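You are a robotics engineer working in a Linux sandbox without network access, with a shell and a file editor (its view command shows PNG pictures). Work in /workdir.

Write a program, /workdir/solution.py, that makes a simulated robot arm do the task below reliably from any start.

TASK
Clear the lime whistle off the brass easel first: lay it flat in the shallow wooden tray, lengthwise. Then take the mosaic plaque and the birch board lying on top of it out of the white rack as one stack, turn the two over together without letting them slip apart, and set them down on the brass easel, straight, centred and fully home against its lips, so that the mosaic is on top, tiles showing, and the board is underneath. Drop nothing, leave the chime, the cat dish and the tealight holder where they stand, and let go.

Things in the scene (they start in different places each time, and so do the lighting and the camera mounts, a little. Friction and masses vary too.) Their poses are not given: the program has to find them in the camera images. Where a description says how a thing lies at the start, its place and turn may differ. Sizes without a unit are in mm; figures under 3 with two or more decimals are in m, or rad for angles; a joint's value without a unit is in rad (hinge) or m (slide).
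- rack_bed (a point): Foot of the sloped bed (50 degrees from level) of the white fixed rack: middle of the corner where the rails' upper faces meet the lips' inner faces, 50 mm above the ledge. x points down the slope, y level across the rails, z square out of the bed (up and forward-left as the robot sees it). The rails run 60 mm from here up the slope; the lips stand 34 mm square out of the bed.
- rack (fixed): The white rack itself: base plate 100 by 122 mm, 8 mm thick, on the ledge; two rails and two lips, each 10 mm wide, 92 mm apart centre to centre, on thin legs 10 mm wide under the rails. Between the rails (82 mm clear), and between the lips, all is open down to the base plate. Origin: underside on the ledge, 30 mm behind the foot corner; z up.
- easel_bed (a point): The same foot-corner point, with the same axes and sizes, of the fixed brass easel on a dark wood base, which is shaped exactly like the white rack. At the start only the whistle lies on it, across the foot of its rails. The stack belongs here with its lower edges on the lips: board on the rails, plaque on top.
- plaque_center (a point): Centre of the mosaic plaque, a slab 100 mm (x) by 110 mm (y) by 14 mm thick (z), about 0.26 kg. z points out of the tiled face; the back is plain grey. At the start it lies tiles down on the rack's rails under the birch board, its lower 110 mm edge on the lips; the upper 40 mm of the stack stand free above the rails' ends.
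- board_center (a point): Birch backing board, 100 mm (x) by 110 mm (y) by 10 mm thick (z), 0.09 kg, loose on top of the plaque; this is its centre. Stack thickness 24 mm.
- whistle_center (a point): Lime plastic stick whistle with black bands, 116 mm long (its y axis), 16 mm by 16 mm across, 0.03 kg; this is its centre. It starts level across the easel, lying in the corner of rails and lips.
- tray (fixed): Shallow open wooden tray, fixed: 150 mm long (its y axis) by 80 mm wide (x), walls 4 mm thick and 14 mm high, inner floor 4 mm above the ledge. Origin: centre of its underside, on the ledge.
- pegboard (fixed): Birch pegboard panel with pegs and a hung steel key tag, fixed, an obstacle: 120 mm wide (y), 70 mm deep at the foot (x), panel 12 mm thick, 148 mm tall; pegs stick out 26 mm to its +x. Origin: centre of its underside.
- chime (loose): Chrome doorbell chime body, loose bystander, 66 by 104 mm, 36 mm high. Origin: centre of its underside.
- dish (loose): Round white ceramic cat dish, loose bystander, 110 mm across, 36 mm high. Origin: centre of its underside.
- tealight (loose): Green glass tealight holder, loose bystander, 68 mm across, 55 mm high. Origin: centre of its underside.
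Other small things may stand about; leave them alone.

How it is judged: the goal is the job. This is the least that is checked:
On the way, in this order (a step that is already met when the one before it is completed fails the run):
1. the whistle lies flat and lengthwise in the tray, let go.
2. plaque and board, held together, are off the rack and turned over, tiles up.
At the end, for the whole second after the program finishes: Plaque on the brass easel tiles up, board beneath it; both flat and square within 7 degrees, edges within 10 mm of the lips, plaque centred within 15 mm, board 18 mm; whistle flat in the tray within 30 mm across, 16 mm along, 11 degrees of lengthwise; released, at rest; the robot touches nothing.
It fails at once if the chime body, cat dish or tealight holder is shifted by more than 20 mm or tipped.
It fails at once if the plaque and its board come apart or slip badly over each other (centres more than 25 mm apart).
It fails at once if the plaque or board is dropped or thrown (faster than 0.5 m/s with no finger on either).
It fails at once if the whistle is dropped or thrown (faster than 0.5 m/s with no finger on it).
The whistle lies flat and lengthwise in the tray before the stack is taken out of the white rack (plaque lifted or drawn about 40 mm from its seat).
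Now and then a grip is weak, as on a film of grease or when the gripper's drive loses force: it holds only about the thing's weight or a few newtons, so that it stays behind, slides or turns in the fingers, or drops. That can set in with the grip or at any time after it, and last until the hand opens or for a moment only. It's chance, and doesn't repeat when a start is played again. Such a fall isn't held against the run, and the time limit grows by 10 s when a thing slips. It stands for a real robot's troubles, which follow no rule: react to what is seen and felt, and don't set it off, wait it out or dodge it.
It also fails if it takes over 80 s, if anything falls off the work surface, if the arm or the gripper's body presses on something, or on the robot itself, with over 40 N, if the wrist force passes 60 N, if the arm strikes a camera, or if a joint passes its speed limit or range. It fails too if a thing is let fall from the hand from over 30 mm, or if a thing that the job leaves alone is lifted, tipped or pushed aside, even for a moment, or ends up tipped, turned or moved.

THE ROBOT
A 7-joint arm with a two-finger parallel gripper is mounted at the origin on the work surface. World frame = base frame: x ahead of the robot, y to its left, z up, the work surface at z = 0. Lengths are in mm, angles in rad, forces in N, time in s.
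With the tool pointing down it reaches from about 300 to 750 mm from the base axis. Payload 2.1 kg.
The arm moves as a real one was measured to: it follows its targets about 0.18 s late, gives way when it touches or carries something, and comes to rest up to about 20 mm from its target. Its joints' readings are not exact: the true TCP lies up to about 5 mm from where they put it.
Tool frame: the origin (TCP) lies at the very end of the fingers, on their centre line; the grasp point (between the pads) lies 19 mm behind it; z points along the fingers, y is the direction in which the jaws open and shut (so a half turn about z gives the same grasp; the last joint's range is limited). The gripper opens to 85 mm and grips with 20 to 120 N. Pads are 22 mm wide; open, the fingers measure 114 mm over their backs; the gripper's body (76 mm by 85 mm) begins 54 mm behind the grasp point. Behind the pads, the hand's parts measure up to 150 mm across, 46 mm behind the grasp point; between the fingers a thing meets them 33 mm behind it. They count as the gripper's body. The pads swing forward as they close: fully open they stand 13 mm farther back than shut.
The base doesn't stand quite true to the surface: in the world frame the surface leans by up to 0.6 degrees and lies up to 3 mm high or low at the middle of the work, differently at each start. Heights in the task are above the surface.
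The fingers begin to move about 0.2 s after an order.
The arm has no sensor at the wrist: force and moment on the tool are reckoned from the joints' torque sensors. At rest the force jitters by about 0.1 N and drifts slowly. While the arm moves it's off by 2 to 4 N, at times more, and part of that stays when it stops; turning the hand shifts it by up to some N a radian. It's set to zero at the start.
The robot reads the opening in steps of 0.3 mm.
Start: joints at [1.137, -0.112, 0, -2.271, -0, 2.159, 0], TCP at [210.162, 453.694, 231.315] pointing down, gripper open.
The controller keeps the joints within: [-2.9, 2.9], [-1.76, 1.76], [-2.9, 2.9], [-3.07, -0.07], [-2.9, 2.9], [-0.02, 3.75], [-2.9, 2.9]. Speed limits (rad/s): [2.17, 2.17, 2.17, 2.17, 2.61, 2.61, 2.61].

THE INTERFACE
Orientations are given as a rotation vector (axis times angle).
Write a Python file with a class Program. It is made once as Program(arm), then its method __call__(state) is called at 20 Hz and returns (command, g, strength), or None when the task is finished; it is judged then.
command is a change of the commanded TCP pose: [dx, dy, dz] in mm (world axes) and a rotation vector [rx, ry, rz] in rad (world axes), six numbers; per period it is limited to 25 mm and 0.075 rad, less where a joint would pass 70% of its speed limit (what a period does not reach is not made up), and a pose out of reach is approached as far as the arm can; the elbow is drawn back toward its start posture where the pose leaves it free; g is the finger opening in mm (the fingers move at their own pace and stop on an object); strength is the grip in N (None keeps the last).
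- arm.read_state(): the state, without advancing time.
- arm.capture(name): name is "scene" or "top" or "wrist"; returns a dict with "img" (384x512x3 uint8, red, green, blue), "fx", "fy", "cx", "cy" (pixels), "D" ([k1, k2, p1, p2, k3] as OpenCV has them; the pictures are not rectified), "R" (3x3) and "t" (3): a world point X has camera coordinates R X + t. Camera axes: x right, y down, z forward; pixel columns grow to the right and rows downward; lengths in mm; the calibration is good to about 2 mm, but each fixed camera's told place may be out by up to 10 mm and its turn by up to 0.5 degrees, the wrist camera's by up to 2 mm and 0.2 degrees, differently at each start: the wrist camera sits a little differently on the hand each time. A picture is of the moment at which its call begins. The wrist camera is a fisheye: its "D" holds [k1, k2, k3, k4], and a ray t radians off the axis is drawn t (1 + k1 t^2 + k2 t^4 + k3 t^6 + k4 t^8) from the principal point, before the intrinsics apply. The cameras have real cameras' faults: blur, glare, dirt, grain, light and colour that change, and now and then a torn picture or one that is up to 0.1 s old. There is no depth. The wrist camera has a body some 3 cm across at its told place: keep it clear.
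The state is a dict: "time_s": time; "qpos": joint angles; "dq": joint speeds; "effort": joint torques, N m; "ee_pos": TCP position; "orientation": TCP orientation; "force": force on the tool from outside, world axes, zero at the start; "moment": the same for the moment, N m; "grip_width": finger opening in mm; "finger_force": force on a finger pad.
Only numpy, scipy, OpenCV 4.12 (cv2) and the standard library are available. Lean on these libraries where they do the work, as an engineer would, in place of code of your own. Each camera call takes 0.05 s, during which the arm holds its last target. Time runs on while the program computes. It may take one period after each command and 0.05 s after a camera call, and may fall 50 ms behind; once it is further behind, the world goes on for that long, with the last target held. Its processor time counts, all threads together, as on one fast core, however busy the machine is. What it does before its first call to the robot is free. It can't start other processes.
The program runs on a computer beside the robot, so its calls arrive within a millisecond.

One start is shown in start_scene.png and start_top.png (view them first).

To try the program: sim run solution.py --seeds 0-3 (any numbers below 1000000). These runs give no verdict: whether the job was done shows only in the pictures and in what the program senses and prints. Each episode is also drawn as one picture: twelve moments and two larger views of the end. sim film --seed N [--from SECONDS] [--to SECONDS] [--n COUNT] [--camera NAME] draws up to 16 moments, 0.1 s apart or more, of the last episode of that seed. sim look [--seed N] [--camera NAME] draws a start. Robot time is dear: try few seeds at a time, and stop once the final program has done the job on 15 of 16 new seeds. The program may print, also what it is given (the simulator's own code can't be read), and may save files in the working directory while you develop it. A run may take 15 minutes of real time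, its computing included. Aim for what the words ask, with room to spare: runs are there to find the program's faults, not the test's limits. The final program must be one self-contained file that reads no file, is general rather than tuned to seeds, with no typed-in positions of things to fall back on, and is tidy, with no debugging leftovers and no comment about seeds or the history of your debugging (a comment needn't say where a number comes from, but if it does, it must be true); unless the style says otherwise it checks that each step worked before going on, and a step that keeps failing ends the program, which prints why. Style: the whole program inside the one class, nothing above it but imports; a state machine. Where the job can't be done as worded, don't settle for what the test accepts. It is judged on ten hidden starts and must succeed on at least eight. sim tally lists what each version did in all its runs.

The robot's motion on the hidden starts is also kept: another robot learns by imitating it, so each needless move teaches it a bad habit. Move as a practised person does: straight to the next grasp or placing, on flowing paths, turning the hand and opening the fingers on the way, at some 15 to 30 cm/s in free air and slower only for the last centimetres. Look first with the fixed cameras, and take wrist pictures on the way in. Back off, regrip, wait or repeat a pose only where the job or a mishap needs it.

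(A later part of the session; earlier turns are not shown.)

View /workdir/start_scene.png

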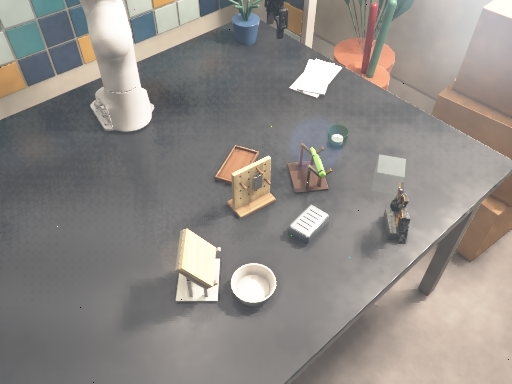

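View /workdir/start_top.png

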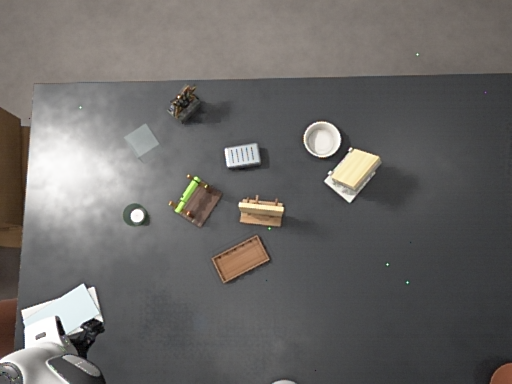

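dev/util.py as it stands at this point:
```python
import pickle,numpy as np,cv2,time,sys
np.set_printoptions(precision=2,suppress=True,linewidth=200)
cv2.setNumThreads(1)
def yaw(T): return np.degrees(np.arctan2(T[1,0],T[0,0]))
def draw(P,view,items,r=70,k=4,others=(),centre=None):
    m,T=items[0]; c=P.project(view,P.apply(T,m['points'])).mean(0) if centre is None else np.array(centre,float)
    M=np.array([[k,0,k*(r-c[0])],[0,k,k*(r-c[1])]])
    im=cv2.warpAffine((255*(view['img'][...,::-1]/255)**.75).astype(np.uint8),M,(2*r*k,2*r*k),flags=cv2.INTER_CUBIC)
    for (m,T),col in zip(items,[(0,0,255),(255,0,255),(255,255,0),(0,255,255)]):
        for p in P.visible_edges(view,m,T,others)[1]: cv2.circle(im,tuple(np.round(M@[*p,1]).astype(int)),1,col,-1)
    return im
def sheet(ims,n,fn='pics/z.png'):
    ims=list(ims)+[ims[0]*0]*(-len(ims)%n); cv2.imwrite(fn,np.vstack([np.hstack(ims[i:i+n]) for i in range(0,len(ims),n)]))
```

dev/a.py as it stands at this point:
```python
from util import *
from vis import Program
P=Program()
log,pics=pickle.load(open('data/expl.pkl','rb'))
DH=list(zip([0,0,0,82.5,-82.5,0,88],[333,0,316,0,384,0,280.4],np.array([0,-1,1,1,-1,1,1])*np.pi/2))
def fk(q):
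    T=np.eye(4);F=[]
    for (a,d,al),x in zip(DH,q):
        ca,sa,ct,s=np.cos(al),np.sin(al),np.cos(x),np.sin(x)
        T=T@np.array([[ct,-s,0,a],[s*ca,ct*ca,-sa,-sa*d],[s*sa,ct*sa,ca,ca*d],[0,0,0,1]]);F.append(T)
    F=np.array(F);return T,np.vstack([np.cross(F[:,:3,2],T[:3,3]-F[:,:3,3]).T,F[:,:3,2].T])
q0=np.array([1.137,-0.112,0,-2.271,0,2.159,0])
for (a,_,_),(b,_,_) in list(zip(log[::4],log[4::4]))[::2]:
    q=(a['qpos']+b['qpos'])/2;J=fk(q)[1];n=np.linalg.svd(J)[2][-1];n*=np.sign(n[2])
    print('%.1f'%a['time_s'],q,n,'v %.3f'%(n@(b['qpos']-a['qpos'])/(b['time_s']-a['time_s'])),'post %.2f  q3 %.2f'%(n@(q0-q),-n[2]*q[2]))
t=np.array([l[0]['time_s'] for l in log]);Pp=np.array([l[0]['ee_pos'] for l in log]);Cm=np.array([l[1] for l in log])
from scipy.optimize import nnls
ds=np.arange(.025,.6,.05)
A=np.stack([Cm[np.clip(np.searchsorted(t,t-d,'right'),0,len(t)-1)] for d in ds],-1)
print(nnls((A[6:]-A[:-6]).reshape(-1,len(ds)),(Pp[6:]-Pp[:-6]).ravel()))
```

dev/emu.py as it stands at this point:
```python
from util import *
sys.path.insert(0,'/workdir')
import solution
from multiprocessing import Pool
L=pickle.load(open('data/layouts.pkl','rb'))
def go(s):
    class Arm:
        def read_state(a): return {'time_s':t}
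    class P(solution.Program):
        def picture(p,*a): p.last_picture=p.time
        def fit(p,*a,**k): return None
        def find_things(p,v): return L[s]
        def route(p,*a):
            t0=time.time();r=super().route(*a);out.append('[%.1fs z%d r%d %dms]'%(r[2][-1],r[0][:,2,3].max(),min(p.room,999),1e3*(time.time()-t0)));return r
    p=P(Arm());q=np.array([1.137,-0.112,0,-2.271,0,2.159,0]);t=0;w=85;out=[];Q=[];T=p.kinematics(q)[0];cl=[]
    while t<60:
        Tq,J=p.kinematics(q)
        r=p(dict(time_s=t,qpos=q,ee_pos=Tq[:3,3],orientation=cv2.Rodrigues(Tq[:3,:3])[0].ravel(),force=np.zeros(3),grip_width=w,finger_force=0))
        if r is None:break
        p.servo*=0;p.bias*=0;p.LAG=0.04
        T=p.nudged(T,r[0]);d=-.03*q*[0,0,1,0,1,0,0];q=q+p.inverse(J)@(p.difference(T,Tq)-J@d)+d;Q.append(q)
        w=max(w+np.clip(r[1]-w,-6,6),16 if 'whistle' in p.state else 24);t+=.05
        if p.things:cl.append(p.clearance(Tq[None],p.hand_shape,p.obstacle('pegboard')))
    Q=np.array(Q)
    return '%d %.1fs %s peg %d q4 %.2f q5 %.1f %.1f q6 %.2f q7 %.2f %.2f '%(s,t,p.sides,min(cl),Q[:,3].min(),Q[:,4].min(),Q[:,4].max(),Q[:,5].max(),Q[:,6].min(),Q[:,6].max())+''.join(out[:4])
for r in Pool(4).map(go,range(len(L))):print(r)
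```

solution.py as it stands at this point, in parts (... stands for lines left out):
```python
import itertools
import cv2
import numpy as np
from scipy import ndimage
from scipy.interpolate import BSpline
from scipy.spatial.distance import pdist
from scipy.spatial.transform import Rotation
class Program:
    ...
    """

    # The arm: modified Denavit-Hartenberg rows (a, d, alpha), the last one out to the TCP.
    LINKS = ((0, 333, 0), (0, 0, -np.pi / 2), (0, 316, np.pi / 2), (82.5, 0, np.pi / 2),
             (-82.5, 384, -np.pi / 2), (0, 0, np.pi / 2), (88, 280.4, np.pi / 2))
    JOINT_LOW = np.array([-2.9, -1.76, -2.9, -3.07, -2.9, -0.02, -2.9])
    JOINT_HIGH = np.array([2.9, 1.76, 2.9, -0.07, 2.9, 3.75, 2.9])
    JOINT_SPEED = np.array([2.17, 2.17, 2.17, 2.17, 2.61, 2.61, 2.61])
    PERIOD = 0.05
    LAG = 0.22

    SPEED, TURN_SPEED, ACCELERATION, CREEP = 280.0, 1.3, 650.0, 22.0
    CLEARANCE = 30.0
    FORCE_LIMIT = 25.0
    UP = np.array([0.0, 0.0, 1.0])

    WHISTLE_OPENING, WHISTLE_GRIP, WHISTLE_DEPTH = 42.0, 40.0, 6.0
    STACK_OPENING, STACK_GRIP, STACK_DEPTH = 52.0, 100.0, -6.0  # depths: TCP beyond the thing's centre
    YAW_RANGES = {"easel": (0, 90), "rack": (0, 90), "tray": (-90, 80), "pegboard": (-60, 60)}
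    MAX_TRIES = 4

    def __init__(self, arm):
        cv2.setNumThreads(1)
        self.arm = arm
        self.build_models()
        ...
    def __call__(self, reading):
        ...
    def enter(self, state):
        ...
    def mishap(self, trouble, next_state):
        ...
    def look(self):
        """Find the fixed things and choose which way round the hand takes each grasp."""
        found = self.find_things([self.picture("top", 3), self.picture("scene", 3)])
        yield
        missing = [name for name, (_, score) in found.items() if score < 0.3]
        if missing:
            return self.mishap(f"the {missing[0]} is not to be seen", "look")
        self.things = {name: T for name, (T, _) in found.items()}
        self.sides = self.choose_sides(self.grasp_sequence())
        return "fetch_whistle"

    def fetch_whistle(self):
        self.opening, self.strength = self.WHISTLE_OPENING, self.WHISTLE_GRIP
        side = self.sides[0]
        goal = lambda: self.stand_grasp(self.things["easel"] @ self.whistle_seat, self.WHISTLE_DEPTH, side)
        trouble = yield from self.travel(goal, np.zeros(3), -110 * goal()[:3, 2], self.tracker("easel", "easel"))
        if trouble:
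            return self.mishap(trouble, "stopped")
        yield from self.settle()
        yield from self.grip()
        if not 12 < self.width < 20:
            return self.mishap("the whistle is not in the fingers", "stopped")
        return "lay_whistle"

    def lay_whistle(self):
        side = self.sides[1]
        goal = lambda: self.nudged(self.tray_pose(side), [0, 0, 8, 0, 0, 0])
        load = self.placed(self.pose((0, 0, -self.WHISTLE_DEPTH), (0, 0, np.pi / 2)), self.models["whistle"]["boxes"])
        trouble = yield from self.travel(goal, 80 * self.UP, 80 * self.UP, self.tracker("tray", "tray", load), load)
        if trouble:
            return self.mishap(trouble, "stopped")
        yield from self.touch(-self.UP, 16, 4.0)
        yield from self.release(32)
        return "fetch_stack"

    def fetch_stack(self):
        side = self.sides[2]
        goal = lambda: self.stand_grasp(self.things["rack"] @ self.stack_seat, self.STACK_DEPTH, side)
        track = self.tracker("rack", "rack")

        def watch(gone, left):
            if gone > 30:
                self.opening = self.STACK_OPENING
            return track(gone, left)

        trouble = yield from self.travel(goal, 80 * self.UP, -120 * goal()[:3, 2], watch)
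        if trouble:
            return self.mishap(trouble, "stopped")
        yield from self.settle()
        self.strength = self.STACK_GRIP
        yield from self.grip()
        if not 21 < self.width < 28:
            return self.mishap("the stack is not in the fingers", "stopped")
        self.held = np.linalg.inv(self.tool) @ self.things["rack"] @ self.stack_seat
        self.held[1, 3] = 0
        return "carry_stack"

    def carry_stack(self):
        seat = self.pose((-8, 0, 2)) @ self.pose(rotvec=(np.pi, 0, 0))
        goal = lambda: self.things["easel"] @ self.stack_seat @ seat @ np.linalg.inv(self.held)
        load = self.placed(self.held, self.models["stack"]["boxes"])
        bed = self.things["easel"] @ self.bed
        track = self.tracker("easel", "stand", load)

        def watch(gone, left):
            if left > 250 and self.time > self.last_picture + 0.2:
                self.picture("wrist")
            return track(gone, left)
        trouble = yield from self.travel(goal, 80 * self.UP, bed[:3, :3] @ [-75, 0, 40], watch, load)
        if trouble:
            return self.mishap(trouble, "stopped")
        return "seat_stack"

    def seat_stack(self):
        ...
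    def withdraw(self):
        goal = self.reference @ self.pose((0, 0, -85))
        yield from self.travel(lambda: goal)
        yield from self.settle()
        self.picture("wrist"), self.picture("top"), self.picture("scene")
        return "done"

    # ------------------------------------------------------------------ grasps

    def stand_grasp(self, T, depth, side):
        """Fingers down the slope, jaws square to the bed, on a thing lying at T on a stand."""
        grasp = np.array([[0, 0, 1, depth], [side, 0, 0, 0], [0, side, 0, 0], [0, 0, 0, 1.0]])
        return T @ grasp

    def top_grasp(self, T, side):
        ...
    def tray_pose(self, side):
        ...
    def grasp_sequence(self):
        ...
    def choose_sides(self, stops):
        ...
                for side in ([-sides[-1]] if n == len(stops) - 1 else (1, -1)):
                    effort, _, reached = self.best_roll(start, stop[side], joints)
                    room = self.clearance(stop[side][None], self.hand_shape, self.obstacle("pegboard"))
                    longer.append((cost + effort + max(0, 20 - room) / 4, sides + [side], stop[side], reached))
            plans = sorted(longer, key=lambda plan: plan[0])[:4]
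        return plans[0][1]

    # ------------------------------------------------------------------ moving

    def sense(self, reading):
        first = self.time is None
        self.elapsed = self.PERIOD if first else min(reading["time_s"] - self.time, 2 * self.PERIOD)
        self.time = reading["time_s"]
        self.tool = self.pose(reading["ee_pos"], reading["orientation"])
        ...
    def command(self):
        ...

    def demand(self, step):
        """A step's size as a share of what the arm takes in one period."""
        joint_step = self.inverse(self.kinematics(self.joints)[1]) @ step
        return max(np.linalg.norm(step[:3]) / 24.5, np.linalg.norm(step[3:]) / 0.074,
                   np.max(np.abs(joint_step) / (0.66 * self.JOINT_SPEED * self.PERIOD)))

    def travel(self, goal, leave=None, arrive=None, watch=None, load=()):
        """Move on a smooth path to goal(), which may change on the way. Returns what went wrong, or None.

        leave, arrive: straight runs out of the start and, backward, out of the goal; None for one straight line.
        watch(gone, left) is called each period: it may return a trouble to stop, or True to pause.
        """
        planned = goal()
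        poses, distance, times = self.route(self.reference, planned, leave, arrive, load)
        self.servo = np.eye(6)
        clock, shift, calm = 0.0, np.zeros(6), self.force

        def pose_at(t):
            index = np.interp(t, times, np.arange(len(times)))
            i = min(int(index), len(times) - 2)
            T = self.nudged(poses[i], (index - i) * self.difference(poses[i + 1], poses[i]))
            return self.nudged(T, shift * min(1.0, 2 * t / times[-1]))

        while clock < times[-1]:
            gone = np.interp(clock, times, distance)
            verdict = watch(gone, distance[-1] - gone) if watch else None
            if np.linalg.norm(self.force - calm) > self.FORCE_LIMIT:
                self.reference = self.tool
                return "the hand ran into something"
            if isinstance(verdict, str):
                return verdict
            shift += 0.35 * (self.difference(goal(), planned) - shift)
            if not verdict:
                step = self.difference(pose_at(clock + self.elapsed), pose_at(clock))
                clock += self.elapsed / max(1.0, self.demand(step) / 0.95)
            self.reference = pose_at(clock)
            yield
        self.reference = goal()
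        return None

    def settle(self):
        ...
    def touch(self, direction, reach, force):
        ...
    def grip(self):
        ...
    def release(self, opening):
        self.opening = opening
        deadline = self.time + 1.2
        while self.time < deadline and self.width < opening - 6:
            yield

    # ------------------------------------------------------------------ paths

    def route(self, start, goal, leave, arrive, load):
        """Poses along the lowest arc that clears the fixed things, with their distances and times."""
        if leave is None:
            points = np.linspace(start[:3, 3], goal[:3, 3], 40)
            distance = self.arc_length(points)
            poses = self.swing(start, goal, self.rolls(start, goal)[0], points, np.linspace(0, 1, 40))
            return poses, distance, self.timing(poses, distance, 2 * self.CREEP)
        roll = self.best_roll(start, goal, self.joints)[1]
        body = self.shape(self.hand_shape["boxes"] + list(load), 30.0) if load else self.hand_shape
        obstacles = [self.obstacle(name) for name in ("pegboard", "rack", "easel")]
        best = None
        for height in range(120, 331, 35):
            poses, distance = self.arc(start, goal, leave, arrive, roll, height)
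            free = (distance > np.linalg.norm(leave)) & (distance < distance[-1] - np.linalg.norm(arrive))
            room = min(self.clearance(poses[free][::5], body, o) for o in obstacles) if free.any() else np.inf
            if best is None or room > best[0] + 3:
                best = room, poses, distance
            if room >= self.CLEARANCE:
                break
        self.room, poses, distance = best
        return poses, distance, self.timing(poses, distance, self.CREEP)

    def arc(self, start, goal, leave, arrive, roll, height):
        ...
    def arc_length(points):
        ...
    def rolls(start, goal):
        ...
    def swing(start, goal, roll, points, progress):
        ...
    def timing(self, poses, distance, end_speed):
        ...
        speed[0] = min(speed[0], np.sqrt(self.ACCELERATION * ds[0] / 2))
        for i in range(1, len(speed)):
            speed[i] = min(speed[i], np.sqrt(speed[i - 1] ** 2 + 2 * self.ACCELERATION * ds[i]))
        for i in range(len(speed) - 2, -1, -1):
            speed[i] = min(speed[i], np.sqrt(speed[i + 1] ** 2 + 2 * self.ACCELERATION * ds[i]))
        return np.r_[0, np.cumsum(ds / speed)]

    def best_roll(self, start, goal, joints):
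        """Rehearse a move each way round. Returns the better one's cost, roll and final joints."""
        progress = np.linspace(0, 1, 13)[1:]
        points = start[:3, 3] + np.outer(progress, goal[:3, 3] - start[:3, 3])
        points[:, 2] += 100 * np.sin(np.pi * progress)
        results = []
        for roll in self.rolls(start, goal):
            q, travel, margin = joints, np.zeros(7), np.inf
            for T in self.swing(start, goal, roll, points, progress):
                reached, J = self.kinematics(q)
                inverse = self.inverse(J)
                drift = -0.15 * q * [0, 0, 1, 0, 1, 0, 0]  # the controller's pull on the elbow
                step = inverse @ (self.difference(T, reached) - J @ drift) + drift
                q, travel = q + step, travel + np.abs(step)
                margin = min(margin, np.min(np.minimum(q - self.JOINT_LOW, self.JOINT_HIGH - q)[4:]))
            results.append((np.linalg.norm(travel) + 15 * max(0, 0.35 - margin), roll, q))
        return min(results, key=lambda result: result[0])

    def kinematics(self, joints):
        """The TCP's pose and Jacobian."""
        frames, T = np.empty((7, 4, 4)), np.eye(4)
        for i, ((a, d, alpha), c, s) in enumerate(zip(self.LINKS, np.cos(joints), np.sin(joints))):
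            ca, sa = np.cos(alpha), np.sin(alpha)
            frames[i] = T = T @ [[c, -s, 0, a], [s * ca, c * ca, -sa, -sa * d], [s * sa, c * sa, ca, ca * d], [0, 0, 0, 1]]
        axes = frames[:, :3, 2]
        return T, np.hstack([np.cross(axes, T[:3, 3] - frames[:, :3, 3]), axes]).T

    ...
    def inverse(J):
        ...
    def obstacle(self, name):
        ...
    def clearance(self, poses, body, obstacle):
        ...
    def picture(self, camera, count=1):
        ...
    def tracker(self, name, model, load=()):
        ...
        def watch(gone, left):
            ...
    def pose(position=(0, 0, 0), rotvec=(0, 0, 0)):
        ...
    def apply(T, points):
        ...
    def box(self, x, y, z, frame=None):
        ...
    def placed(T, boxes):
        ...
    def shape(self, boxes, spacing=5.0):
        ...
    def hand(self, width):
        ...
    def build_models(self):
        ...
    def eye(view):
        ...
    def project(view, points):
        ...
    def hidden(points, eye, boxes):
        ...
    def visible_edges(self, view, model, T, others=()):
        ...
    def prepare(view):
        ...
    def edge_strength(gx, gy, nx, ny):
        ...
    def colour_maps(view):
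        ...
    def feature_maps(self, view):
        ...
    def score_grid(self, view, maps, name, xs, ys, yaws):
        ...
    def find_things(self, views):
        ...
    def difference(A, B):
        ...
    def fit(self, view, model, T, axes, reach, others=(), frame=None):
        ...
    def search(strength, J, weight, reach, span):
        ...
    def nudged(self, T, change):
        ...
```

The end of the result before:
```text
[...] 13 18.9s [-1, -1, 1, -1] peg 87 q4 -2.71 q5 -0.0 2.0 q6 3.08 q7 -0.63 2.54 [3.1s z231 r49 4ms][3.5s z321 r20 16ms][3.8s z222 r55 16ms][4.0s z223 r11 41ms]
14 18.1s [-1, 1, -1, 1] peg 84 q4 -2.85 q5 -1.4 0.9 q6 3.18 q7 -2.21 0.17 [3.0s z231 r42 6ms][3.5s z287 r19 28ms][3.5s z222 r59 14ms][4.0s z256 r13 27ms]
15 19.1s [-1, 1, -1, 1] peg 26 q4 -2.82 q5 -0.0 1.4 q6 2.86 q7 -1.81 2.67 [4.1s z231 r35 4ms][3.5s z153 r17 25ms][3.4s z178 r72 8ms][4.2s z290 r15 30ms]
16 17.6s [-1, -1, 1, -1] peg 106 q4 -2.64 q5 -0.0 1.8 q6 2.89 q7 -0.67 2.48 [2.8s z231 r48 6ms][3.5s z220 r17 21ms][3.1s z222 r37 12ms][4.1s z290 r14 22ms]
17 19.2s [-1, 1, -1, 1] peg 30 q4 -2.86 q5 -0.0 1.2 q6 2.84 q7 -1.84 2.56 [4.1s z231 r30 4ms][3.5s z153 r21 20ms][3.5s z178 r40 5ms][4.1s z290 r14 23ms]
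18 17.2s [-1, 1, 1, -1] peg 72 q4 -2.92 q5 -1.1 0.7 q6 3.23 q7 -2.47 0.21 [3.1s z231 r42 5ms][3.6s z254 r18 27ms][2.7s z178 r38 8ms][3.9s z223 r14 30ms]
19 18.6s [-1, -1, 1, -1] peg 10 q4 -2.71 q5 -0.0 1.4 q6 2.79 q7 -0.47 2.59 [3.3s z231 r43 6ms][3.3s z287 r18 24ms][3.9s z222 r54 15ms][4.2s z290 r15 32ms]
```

```bash
cd /workdir; cat > dev/a.py <<'E'
from util import *
sys.path.insert(0,'/workdir')
import solution
from scipy.optimize import least_squares
P=solution.Program(None)
def ik(T,qi):
    q=qi.copy()
    for i in range(60):
        Tq,J=P.kinematics(q);d=-.2*q*[0,0,1,0,1,0,0];s=P.inverse(J)@(P.difference(T,Tq)-J@d)+d;q=q+s/max(1,np.abs(s).max()/.2)
    return q
for x in (455,550,660):
  for y in (-330,-200,-90,110,200,340):
    o=[]
    for psi in (15,30,45,60,80):
        T=P.stand_grasp(P.pose((x,y,0),(0,0,np.radians(psi)))@P.stack_seat,-6,-1)
        q=ik(T,np.array([np.arctan2(y,x),.2,0,-2.2,0,2.4,0]));o.append('%5.2f %5.2f %4.2f %5.2f'%tuple(q[3:]))
    print(x,'%4d'%y,' | '.join(o))
E
python3 dev/a.py
```

```text
455 -330 -2.36  1.28 2.57 -0.60 | -2.26  1.01 2.40 -0.62 | -2.13  0.78 2.23 -0.66 | -1.96  0.61 2.05 -0.73 | -1.72  0.43 1.82 -0.87
455 -200 -2.60  1.63 2.68 -0.70 | -2.54  1.32 2.51 -0.70 | -2.44  1.06 2.35 -0.74 | -2.31  0.84 2.20 -0.79 | -2.11  0.59 2.00 -0.88
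455  -90 -2.69  2.00 2.82 -0.82 | -2.69  1.60 2.65 -0.74 | -2.62  1.29 2.47 -0.75 | -2.51  1.05 2.31 -0.79 | -2.34  0.77 2.13 -0.87
455  110 -2.57  3.06 3.02 -1.50 | -2.64  2.33 2.92 -0.96 | -2.69  1.85 2.76 -0.77 | -2.66  1.48 2.58 -0.73 | -2.54  1.12 2.36 -0.77
455  200 -2.69  2.20 2.45  0.49 | -2.50  2.72 3.01 -1.18 | -2.58  2.12 2.88 -0.83 | -2.60  1.69 2.71 -0.71 | -2.52  1.27 2.48 -0.71
455  340 -2.59  0.59 3.49  1.70 | -2.65  0.25 3.62  1.54 | -2.35  2.29 2.96 -0.66 | -2.39  1.92 2.88 -0.66 | -2.38  1.43 2.66 -0.59
550 -330 -2.17  1.01 2.79 -0.32 | -2.06  0.83 2.54 -0.38 | -1.90  0.67 2.30 -0.46 | -1.71  0.54 2.06 -0.56 | -1.39  0.40 1.76 -0.71
550 -200 -2.35  1.58 2.77 -0.56 | -2.30  1.25 2.61 -0.55 | -2.20  0.97 2.43 -0.56 | -2.06  0.75 2.25 -0.61 | -1.82  0.54 1.99 -0.72
550  -90 -2.42  1.91 2.87 -0.67 | -2.42  1.54 2.70 -0.61 | -2.36  1.23 2.53 -0.61 | -2.25  0.97 2.36 -0.64 | -2.05  0.69 2.13 -0.71
550  110 -2.39  2.28 2.89 -0.44 | -2.39  2.07 2.92 -0.70 | -2.42  1.66 2.77 -0.62 | -2.38  1.33 2.60 -0.60 | -2.24  0.97 2.37 -0.63
550  200 -2.61  0.18 3.60  1.55 | -2.30  2.21 2.96 -0.62 | -2.34  1.83 2.87 -0.61 | -2.34  1.46 2.72 -0.55 | -2.24  1.06 2.49 -0.55
550  340 -2.38  0.28 3.42  1.82 | -2.41  0.05 3.50  1.58 | -2.13  1.95 3.00 -0.45 | -2.17  1.51 2.95 -0.42 | -2.15  0.90 2.78 -0.28
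660 -330 -1.92  0.28 2.91  0.31 | -1.75  0.51 2.59 -0.05 | -1.54  0.50 2.29 -0.23 | -1.27  0.44 1.99 -0.36 | -0.38  0.28 1.40 -0.46
660 -200 -2.18  0.01 3.16  0.68 | -2.06  0.38 2.88  0.13 | -1.89  0.63 2.53 -0.23 | -1.69  0.56 2.25 -0.37 | -1.36  0.44 1.89 -0.52
660  -90 -2.10  1.55 3.06 -0.38 | -2.23  0.12 3.10  0.47 | -2.06  0.70 2.73 -0.19 | -1.91  0.67 2.43 -0.35 | -1.64  0.53 2.09 -0.49
660  110 -2.33 -0.12 3.45  1.51 | -2.08  1.64 3.04 -0.39 | -2.23  0.06 3.13  0.56 | -2.08  0.63 2.79 -0.11 | -1.86  0.65 2.38 -0.36
660  200 -2.26  0.04 3.43  1.59 | -2.25 -0.16 3.38  1.32 | -2.20 -0.04 3.21  0.81 | -2.10  0.25 2.96  0.28 | -1.87  0.63 2.50 -0.25
660  340 -2.05  0.06 3.29  1.89 | -2.07 -0.02 3.33  1.51 | -2.04 -0.03 3.24  1.08 | -1.97  0.13 3.05  0.59 | -1.78  0.47 2.67  0.02
```

```bash
cd /workdir; python3 - <<'E'
s=open('solution.py').read()
def sub(a,b,new):
    global s
    i=s.index(a);j=s.index(b,i);s=s[:i]+new+s[j:]
def rep(a,b):
    global s
    assert s.count(a)==1,(a,s.count(a));s=s.replace(a,b)
sub("    def stand_grasp","    # ------------------------------------------------------------------ moving",'''    def slope_grasp(self, depth, side, skew=0.0):
        """Fingers down the slope and jaws square to the bed, in the frame of a thing lying on a stand.

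        side: which way round the hand is; skew: its lean to one side, about the jaws' axis.
        """
        grasp = np.array([[0, 0, 1, 0], [side, 0, 0, 0], [0, side, 0, 0], [0, 0, 0, 1.0]])
        return self.pose((depth - 18 * abs(skew), 0, 0), (0, 0, skew)) @ grasp

    def top_grasp(self, side):
        """Fingers down and jaws across the whistle, in its frame."""
        return np.array([[0, side, 0, 0], [side, 0, 0, 0], [0, 0, -1, -self.WHISTLE_DEPTH], [0, 0, 0, 1.0]])

    def goal(self, stop, option):
        """The hand's pose at a stop of the job, and the straight run that leads back out of it."""
        if stop == "whistle":
            T = self.things["easel"] @ self.whistle_seat @ self.slope_grasp(self.WHISTLE_DEPTH, option)
            return T, -100 * T[:3, 2]
        if stop == "tray":
            return self.things["tray"] @ self.pose((0, 0, 20)) @ self.top_grasp(option), 75 * self.UP
        if stop == "stack":
            T = self.things["rack"] @ self.stack_seat @ self.slope_grasp(self.STACK_DEPTH, *option)
            return T, -105 * T[:3, 2]
        seat = self.things["easel"] @ self.stack_seat
        turned_over = seat @ self.pose((-8, 0, 2), (np.pi, 0, 0))
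        return turned_over @ self.slope_grasp(self.STACK_DEPTH, *option), seat[:3, :3] @ [-70, 0, 40]

    def choose_grasps(self, stops):
        """The option at each stop that needs least joint travel, within the joints' ranges and clear of things."""
        plans = [(0.0, {}, self.reference, self.joints)]
        for stop in stops:
            longer = []
            for cost, chosen, start, joints in plans:
                options = {"stack": itertools.product((1, -1), (0.0, self.SKEW, -self.SKEW)),
                           "easel": [chosen.get("stack")]}.get(stop, (1, -1))
                for option in options:
                    goal, arrive = self.goal(stop, option)
                    effort, _, reached = self.best_roll(start, goal, 75 * self.UP * bool(chosen), arrive, joints)
                    room = self.clearance(goal[None], self.hand_shape, self.obstacle("pegboard"))
                    effort += max(0, 20 - room) / 5 + (stop == "stack" and option[1] != 0)
                    longer.append((cost + effort, {**chosen, stop: option}, goal, reached))
            plans = sorted(longer, key=lambda plan: plan[0])[:8 if stop == "stack" else 3]
        self.cost = plans[0][0]
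        return plans[0][1]

''')
sub("    def best_roll","    def kinematics",'''    def best_roll(self, start, goal, leave, arrive, joints):
        """Rehearse a move with the hand turning each way round. Returns the better's cost, roll and final joints."""
        results = []
        for roll in self.rolls(start, goal):
            poses, distance = self.arc(start, goal, leave, arrive, roll, 160)
            times = self.timing(poses, distance, self.CREEP)
            q, travel, margin = joints, np.zeros(7), np.full(7, np.inf)
            for i in np.searchsorted(times, np.arange(0.25, times[-1] + 0.6, 0.25)):
                reached, J = self.kinematics(q)
                drift = -0.15 * q * [0, 0, 1, 0, 1, 0, 0]  # the controller's pull on the elbow
                step = self.inverse(J) @ (self.difference(poses[min(i, len(poses) - 1)], reached) - J @ drift) + drift
                q, travel = q + step, travel + np.abs(step)
                margin = np.min([margin, q - self.JOINT_LOW, self.JOINT_HIGH - q], axis=0)
            results.append((np.linalg.norm(travel) + 15 * np.maximum(self.JOINT_MARGIN - margin, 0).sum(), roll, q))
        return min(results, key=lambda result: result[0])

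''')
rep("    JOINT_SPEED =","    JOINT_MARGIN = np.array([0.2, 0.2, 0.2, 0.05, 0.25, 0.1, 0.3])\n    JOINT_SPEED =")
rep("    YAW_RANGES =","    SKEW = 0.22\n    YAW_RANGES =")
sub("        roll = self.best_roll(start, goal, self.joints)","    def arc(",'''        roll = self.best_roll(start, goal, leave, arrive, self.joints)[1]
        body = self.shape(self.hand_shape["boxes"] + list(load), 30.0) if load else self.hand_shape
        needed = {"pegboard": self.CLEARANCE}
        for name in ("rack", "easel"):
            visited = min(np.linalg.norm((T - self.things[name])[:2, 3]) for T in (start, goal)) < 60
            needed[name] = 10.0 if visited else self.CLEARANCE
        best = None
        for height in range(120, 331, 35):
            poses, distance = self.arc(start, goal, leave, arrive, roll, height)
            free = (distance > np.linalg.norm(leave)) & (distance < distance[-1] - np.linalg.norm(arrive))
            lack = sum(max(0, room - self.clearance(poses[free][::4], body, self.obstacle(name)))
                       for name, room in needed.items()) if free.any() else 0
            if best is None or lack < best[0] - 3:
                best = lack, poses, distance
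            if lack < 3:
                break
        self.room, poses, distance = best
        return poses, distance, self.timing(poses, distance, self.CREEP)

''')
rep('self.sides = self.choose_sides(self.grasp_sequence())','self.options = self.choose_grasps(("whistle", "tray", "stack", "easel"))')
rep('''        side = self.sides[0]
        goal = lambda: self.stand_grasp(self.things["easel"] @ self.whistle_seat, self.WHISTLE_DEPTH, side)
''','''        goal = lambda: self.goal("whistle", self.options["whistle"])
''')
rep("np.zeros(3), -110 * goal()[:3, 2], ","np.zeros(3), ")
rep('''        side = self.sides[1]
        goal = lambda: self.nudged(self.tray_pose(side), [0, 0, 8, 0, 0, 0])
''','''        goal = lambda: self.goal("tray", self.options["tray"])
''')
rep("80 * self.UP, 80 * self.UP","75 * self.UP")
rep('''        side = self.sides[2]
        goal = lambda: self.stand_grasp(self.things["rack"] @ self.stack_seat, self.STACK_DEPTH, side)
''','''        goal = lambda: self.goal("stack", self.options["stack"])
''')
rep("80 * self.UP, -120 * goal()[:3, 2]","75 * self.UP")
rep("@ seat @ np.linalg.inv(self.held)","@ seat @ np.linalg.inv(self.held), bed[:3, :3] @ [-70, 0, 40]")
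rep("goal = lambda: self.things[\"easel\"] @ self.stack_seat @ seat @ np.linalg.inv(self.held), bed[:3, :3] @ [-70, 0, 40]","goal = lambda: (self.things[\"easel\"] @ self.stack_seat @ seat @ np.linalg.inv(self.held), bed[:3, :3] @ [-70, 0, 40])")
rep("80 * self.UP, bed[:3, :3] @ [-75, 0, 40], ","75 * self.UP, ")
rep("self.travel(lambda: goal)","self.travel(lambda: (goal, None))")
rep("leave=None, arrive=None, watch","leave=None, watch")
rep("planned = goal()","planned, arrive = goal()")
rep("self.difference(goal(), planned)","self.difference(goal()[0], planned)")
rep("self.reference = goal()\n","self.reference = goal()[0]\n")
open('solution.py','w').write(s)
E
python3 - <<'E'
s=open('/workdir/dev/emu.py').read()
s=s.replace("p.sides","(p.options['whistle'],p.options['tray'],p.options['stack'])").replace("peg %d q4","c%.1f peg %d q4").replace(",min(cl)",",p.cost,min(cl)")
s=s.replace("        def route(","        def choose_grasps(p,*a):\n            t0=time.time();r=super().choose_grasps(*a);out.append('%dms'%(1e3*(time.time()-t0)));return r\n        def route(").replace("out[:4]","out[:5]")
open('/workdir/dev/emu.py','w').write(s)
E
OMP_NUM_THREADS=1 python3 dev/emu.py | grep -v Done
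```

```text
0 17.0s (-1, -1, (-1, 0.22)) c15.4 peg 154 q4 -2.95 q5 -0.0 1.8 q6 2.84 q7 -0.55 2.43 227ms[3.7s z231 r0 8ms][2.5s z125 r0 10ms][2.4s z169 r0 8ms][3.8s z256 r0 32ms]
1 17.9s (-1, -1, (1, 0.0)) c14.9 peg 43 q4 -2.65 q5 -0.0 2.0 q6 3.01 q7 -0.66 2.42 200ms[2.9s z231 r0 7ms][2.6s z125 r4 10ms][3.9s z189 r0 17ms][4.3s z223 r2 22ms]
2 17.2s (-1, -1, (-1, 0.22)) c15.3 peg 69 q4 -3.06 q5 -1.2 0.8 q6 3.38 q7 -0.32 2.87 238ms[3.8s z231 r0 6ms][2.5s z125 r0 13ms][2.6s z169 r0 9ms][4.1s z256 r0 30ms]
3 17.7s (-1, -1, (1, 0.0)) c11.6 peg 52 q4 -2.67 q5 -0.0 1.5 q6 2.87 q7 -0.44 2.47 184ms[3.3s z231 r0 5ms][2.7s z125 r1 11ms][3.7s z189 r0 20ms][4.0s z256 r1 30ms]
4 17.5s (-1, -1, (-1, 0.0)) c14.0 peg 42 q4 -3.07 q5 -0.1 1.1 q6 2.87 q7 -0.36 2.62 238ms[3.7s z231 r0 9ms][2.4s z125 r0 11ms][2.8s z168 r0 8ms][4.4s z290 r1 35ms]
5 19.8s (1, -1, (1, -0.22)) c31.2 peg 99 q4 -2.73 q5 -0.1 1.7 q6 3.64 q7 -2.72 2.52 274ms[2.6s z231 r0 7ms][4.5s z153 r1 21ms][3.8s z169 r0 13ms][4.3s z223 r1 27ms]
6 18.5s (-1, -1, (-1, 0.22)) c13.8 peg 26 q4 -2.68 q5 -0.1 1.2 q6 2.82 q7 -0.65 2.59 270ms[4.5s z253 r0 20ms][2.7s z186 r2 17ms][2.9s z169 r0 8ms][4.5s z323 r0 38ms]
7 17.7s (-1, -1, (1, 0.0)) c11.8 peg 110 q4 -2.71 q5 -0.0 1.5 q6 2.91 q7 -0.43 2.47 214ms[2.9s z231 r0 8ms][2.9s z153 r0 15ms][3.5s z189 r0 13ms][4.3s z184 r1 18ms]
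8 18.3s (-1, 1, (1, 0.0)) c13.5 peg 51 q4 -2.92 q5 -1.1 0.7 q6 2.82 q7 -2.19 0.13 261ms[4.2s z231 r0 8ms][3.1s z125 r0 10ms][2.8s z168 r0 6ms][4.1s z290 r0 27ms]
9 18.0s (-1, -1, (1, 0.0)) c11.2 peg 73 q4 -2.71 q5 -0.0 1.3 q6 2.80 q7 -0.58 2.58 223ms[3.2s z231 r0 8ms][2.5s z125 r3 12ms][4.0s z189 r0 11ms][4.3s z256 r1 22ms]
10 19.4s (-1, 1, (-1, 0.0)) c13.7 peg 59 q4 -2.83 q5 -0.1 1.4 q6 2.90 q7 -1.42 2.61 265ms[4.6s z231 r0 9ms][3.4s z186 r0 23ms][3.4s z168 r0 13ms][4.1s z256 r1 25ms]
11 17.9s (-1, 1, (-1, 0.22)) c14.7 peg 117 q4 -3.04 q5 -0.2 1.8 q6 2.96 q7 -1.52 2.53 175ms[3.6s z231 r0 6ms][3.2s z125 r0 11ms][3.7s z169 r0 10ms][3.6s z256 r2 19ms]
12 17.8s (-1, -1, (1, 0.0)) c12.9 peg 38 q4 -2.55 q5 -0.0 1.7 q6 3.20 q7 -0.41 2.55 212ms[3.1s z231 r0 8ms][2.8s z125 r0 11ms][3.4s z189 r0 13ms][4.3s z323 r0 37ms]
13 17.7s (-1, -1, (1, 0.0)) c15.2 peg 80 q4 -2.70 q5 -0.0 2.0 q6 3.07 q7 -0.63 2.52 268ms[3.1s z231 r0 8ms][2.4s z125 r2 10ms][3.7s z189 r0 19ms][4.0s z223 r3 32ms]
14 17.6s (-1, 1, (-1, 0.0)) c11.7 peg 84 q4 -2.84 q5 -1.4 1.0 q6 3.18 q7 -2.24 0.16 268ms[3.0s z231 r0 8ms][3.2s z153 r0 20ms][3.4s z189 r0 21ms][4.0s z223 r3 29ms]
15 18.9s (-1, 1, (-1, 0.0)) c16.1 peg 26 q4 -2.82 q5 -0.0 1.4 q6 2.86 q7 -1.81 2.66 266ms[4.0s z231 r0 9ms][3.4s z153 r2 20ms][3.3s z168 r0 13ms][4.2s z256 r1 30ms]
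16 17.2s (-1, -1, (1, 0.0)) c12.5 peg 106 q4 -2.63 q5 -0.0 1.8 q6 2.89 q7 -0.67 2.47 146ms[2.8s z231 r0 7ms][3.2s z125 r0 10ms][3.0s z189 r0 9ms][4.1s z290 r2 25ms]
17 18.1s (1, 1, (-1, 0.0)) c26.6 peg 32 q4 -2.85 q5 -0.4 1.3 q6 2.82 q7 -3.08 2.55 272ms[4.0s z231 r0 9ms][2.7s z186 r0 17ms][3.4s z168 r0 12ms][4.1s z290 r0 29ms]
18 16.9s (-1, 1, (1, 0.0)) c11.7 peg 72 q4 -2.91 q5 -1.2 0.7 q6 3.22 q7 -2.46 0.21 180ms[3.0s z231 r0 5ms][3.5s z153 r0 15ms][2.6s z168 r0 5ms][3.9s z184 r4 23ms]
19 17.9s (-1, -1, (1, 0.22)) c14.6 peg 10 q4 -2.62 q5 -0.0 1.6 q6 2.93 q7 -0.72 2.59 270ms[3.3s z231 r0 8ms][2.5s z153 r0 13ms][3.8s z189 r0 19ms][4.2s z256 r2 30ms]
```

```bash
cd /workdir; cat > dev/a.py <<'E'
from util import *
sys.path.insert(0,'/workdir')
import solution
L=pickle.load(open('data/layouts.pkl','rb'))
for s in (5,17,19):
    P=solution.Program(None);P.things={n:T for n,(T,_) in L[s].items()};q=np.array([1.137,-0.112,0,-2.271,0,2.159,0]);T0=P.kinematics(q)[0]
    for a in (1,-1):
        g,ar=P.goal('whistle',a);c,r,q1=P.best_roll(T0,g,np.zeros(3),ar,q);print(s,'w',a,'%.1f'%c,q1,P.clearance(g[None],P.hand_shape,P.obstacle('pegboard')))
        for b in (1,-1):
            g2,ar=P.goal('tray',b);c,r,q2=P.best_roll(g,g2,75*P.UP,ar,q1);print('    t',b,'%.1f'%c,q2)
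            if a==-1:
              for o in (1,-1):
                g3,ar=P.goal('stack',(o,0));c,r,q3=P.best_roll(g2,g3,75*P.UP,ar,q2);g4,ar=P.goal('easel',(o,0));c2,r,q4=P.best_roll(g3,g4,75*P.UP,ar,q3);print('        s',o,'%.1f %.1f'%(c,c2),q3,q4)
E
python3 dev/a.py
```

```text
5 w 1 16.1 [ 2.95 -0.64 -2.3  -2.46  0.35  3.6  -2.42] 280.3954781733229
    t 1 6.7 [ 0.55  0.41 -0.53 -2.32  0.43  2.64 -2.11]
    t -1 8.0 [ 0.68  0.45 -0.65 -2.31  0.54  2.61  0.95]
5 w -1 44.8 [ 3.5  -0.44 -2.83 -2.1   2.48  3.07 -1.17] 325.64396230150345
    t 1 52.8 [ 2.52 -2.33 -0.91 -1.66  0.73  5.25  1.88]
        s 1 40.1 55.1 [ 2.57 -2.22  0.1  -1.21  0.65  5.04  0.48] [ 3.43 -2.67 -0.28 -2.17  0.33  5.06 -1.63]
        s -1 43.1 70.9 [ 2.54 -2.22  0.04 -1.21  0.69  5.03 -2.64] [ 4.08 -2.63  0.48 -2.15  0.05  5.1   1.17]
    t -1 48.9 [ 2.35 -2.1  -1.24 -1.71  1.06  5.08 -1.05]
        s 1 40.9 56.4 [ 2.72 -2.19  0.36 -1.19  0.43  5.09  0.36] [ 3.47 -2.67 -0.23 -2.16  0.31  5.06 -1.65]
        s -1 37.9 70.4 [ 2.52 -2.22  0.01 -1.22  0.72  5.02 -2.62] [ 4.07 -2.63  0.46 -2.15  0.06  5.1   1.18]
17 w 1 12.2 [ 1.6  -1.07 -2.01 -2.05 -0.39  2.5  -2.99] 37.190009103023996
    t 1 8.3 [ 0.84  0.23 -0.59 -2.6   0.36  2.77 -2.09]
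    t -1 10.7 [ 0.41  0.19 -0.2  -2.61  0.11  2.8   1.23]
17 w -1 1111.8 [ 12.08   0.2    2.46 -31.08  -3.83   3.36   0.96] 37.190009103023996
    t 1 932.2 [ 29.13  -0.87  -0.74 -23.48  -2.42   8.53  -2.18]
        s 1 796.2 791.8 [ 28.95  -1.04  -0.93 -23.76  -1.54   8.17  -3.42] [ 28.31  -1.3   -1.23 -24.03  -1.36   7.67  -0.5 ]
        s -1 785.3 780.4 [ 29.05  -1.19  -1.15 -23.75  -1.34   8.03  -0.27] [ 28.32  -1.32  -1.27 -24.03  -1.32   7.65   2.64]
    t -1 1028.2 [ 16.39   4.35  -5.29 -22.25  -0.51  12.02   2.77]
        s 1 1398.6 1176.4 [ 26.21  13.07  -1.05 -27.36 -11.05  -4.15  -3.8 ] [ 24.49  15.32  -3.11 -27.13  -8.47  -5.42   0.5 ]
        s -1 1405.0 1459.1 [ 28.4   -3.91  -5.8  -26.02  -6.77  18.23  -0.92] [ 31.32   1.21  -7.24 -26.4   -7.89  23.6   -0.75]
19 w 1 20.9 [ 0.44  0.59 -0.28 -1.92  1.44  2.48 -3.63] 10.759294538365715
    t 1 17.6 [ 0.47  0.26 -0.17 -2.49  0.12  2.74 -1.7 ]
    t -1 20.2 [ 0.41  0.26 -0.12 -2.49  0.08  2.75  1.47]
19 w -1 3.0 [ 0.26  0.57 -0.08 -1.93  1.35  2.57 -0.46] 10.759294538365715
    t 1 2.2 [ 0.26  0.26  0.02 -2.49 -0.01  2.75 -1.61]
        s 1 23.6 23.0 [-0.08  0.14 -0.56 -2.46  1.14  2.27 -3.93] [-0.04  0.42  0.2  -2.05  1.14  2.61 -0.36]
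        s -1 2.3 7.9 [-0.38  0.12 -0.26 -2.46  1.11  2.31 -0.77] [-0.12  0.43  0.28 -2.05  1.1   2.64  2.8 ]
    t -1 2.7 [ 0.38  0.26 -0.1  -2.49  0.07  2.75  1.48]
        s 1 2.4 3.2 [-0.33  0.13 -0.31 -2.46  1.11  2.3   2.36] [-0.14  0.43  0.3  -2.06  1.09  2.64 -0.34]
        s -1 3.9 7.6 [ 0.11  0.16 -0.76 -2.46  1.17  2.24 -0.81] [ 0.01  0.42  0.14 -2.05  1.16  2.59  2.77]
```

```bash
cd /workdir; cat > dev/a.py <<'E'
from util import *
sys.path.insert(0,'/workdir')
import solution
L=pickle.load(open('data/layouts.pkl','rb'))
for s in (5,17):
    P=solution.Program(None);P.things={n:T for n,(T,_) in L[s].items()};q=np.array([1.137,-0.112,0,-2.271,0,2.159,0]);T0=P.kinematics(q)[0]
    g,ar=P.goal('whistle',-1);k=P.kinematics
    def kk(q):
        r=k(q);print(q,r[0][:3,3],np.linalg.svd(r[1]*np.array([[.003]*3+[1]*3]).T)[1][-1].round(3));return r
    P.kinematics=kk;P.best_roll(T0,g,np.zeros(3),ar,q)
E
python3 dev/a.py
```

```text
[ 1.14 -0.11  0.   -2.27  0.    2.16  0.  ] [210.12 453.6  231.41] 0.435
[ 1.12 -0.12 -0.02 -2.29 -0.01  2.19 -0.01] [225.88 444.34 225.04] 0.437
[ 1.06 -0.17 -0.05 -2.43 -0.02  2.37  0.18] [264.81 418.71 209.91] 0.44
[ 1.   -0.2  -0.07 -2.54 -0.03  2.56  0.39] [298.09 400.87 197.98] 0.36
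[ 0.93 -0.2  -0.08 -2.64 -0.01  2.78  0.6 ] [334.38 378.98 185.03] 0.257
[ 0.88 -0.16 -0.12 -2.71  0.1   3.01  0.73] [373.54 354.18 170.96] 0.142
[ 1.06 -0.08 -0.31 -2.74  0.53  3.23  0.6 ] [413.87 314.47 150.21] 0.029
[ 3.9  -0.04 -2.91 -2.55  2.    3.32 -0.47] [351.6  309.73 109.57] 0.006
[ 4.26 -0.09 -3.57 -2.48  1.5   3.   -0.09] [458.73 307.77 128.17] 0.123
[ 3.96 -0.36 -3.23 -2.21  2.42  2.96 -0.88] [463.27 380.12  60.11] 0.165
[ 3.76 -0.36 -3.08 -2.18  2.32  3.   -0.91] [492.97 359.78  68.5 ] 0.147
[ 3.64 -0.4  -2.96 -2.14  2.37  3.03 -1.  ] [494.51 365.26  61.42] 0.143
[ 3.57 -0.42 -2.89 -2.12  2.42  3.05 -1.08] [496.16 366.71  57.54] 0.143
[ 3.53 -0.43 -2.85 -2.11  2.46  3.06 -1.14] [496.29 366.45  57.17] 0.143
[ 1.14 -0.11  0.   -2.27  0.    2.16  0.  ] [210.12 453.6  231.41] 0.435
[ 1.12 -0.15 -0.02 -2.33 -0.    2.18 -0.03] [220.76 432.24 227.93] 0.442
[ 1.07 -0.26 -0.07 -2.47 -0.01  2.24 -0.06] [243.36 382.5  219.04] 0.457
[ 0.99 -0.38 -0.13 -2.62 -0.03  2.33 -0.04] [271.34 326.17 210.1 ] 0.462
[ 0.87 -0.5  -0.21 -2.77 -0.04  2.45 -0.02] [303.43 262.8  200.97] 0.444
[ 0.74 -0.57 -0.32 -2.86 -0.03  2.54 -0.05] [338.92 196.95 192.67] 0.408
[ 0.65 -0.56 -0.46 -2.88  0.03  2.6  -0.14] [373.53 135.8  184.15] 0.36
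[ 0.62 -0.5  -0.65 -2.84  0.14  2.65 -0.26] [408.34  66.71 172.88] 0.303
[ 0.69 -0.39 -0.9  -2.72  0.34  2.62 -0.42] [444.95   1.14 164.56] 0.248
[ 0.85 -0.26 -1.16 -2.56  0.6   2.52 -0.57] [481.97 -50.41 166.44] 0.186
[ 1.16  0.02 -1.6  -2.33  0.97  2.26 -0.78] [ 539.63 -111.95  208.45] 0.029
[-0.26 -2.36  0.21 -2.52 -1.29  3.89  0.57] [-206.6   412.06  671.46] 0.194
[-0.93 -4.39 -0.5  -8.75  5.32  7.22 -8.45] [-229.78 -192.05  252.05] 0.521
[-0.18 -7.06  0.69 -8.21  7.45  5.95 -9.62] [-120.2   143.49  702.93] 0.254
[ 6.84 -2.23 -1.36 -9.33  7.08 12.42 -5.86] [-114.98 -226.38  241.01] 0.243
[10.64 -3.73 -3.45 -7.16  2.91 15.54 -3.52] [-134.63 -894.72  -13.28] 0.132
[ 12.19   4.22   0.66 -20.72  -3.26   7.79  -0.28] [-490.24  635.86  498.8 ] 0.481
[ 14.29   1.03   1.56 -27.02  -3.74   6.25   1.5 ] [-274.36  302.76  589.45] 0.457
```

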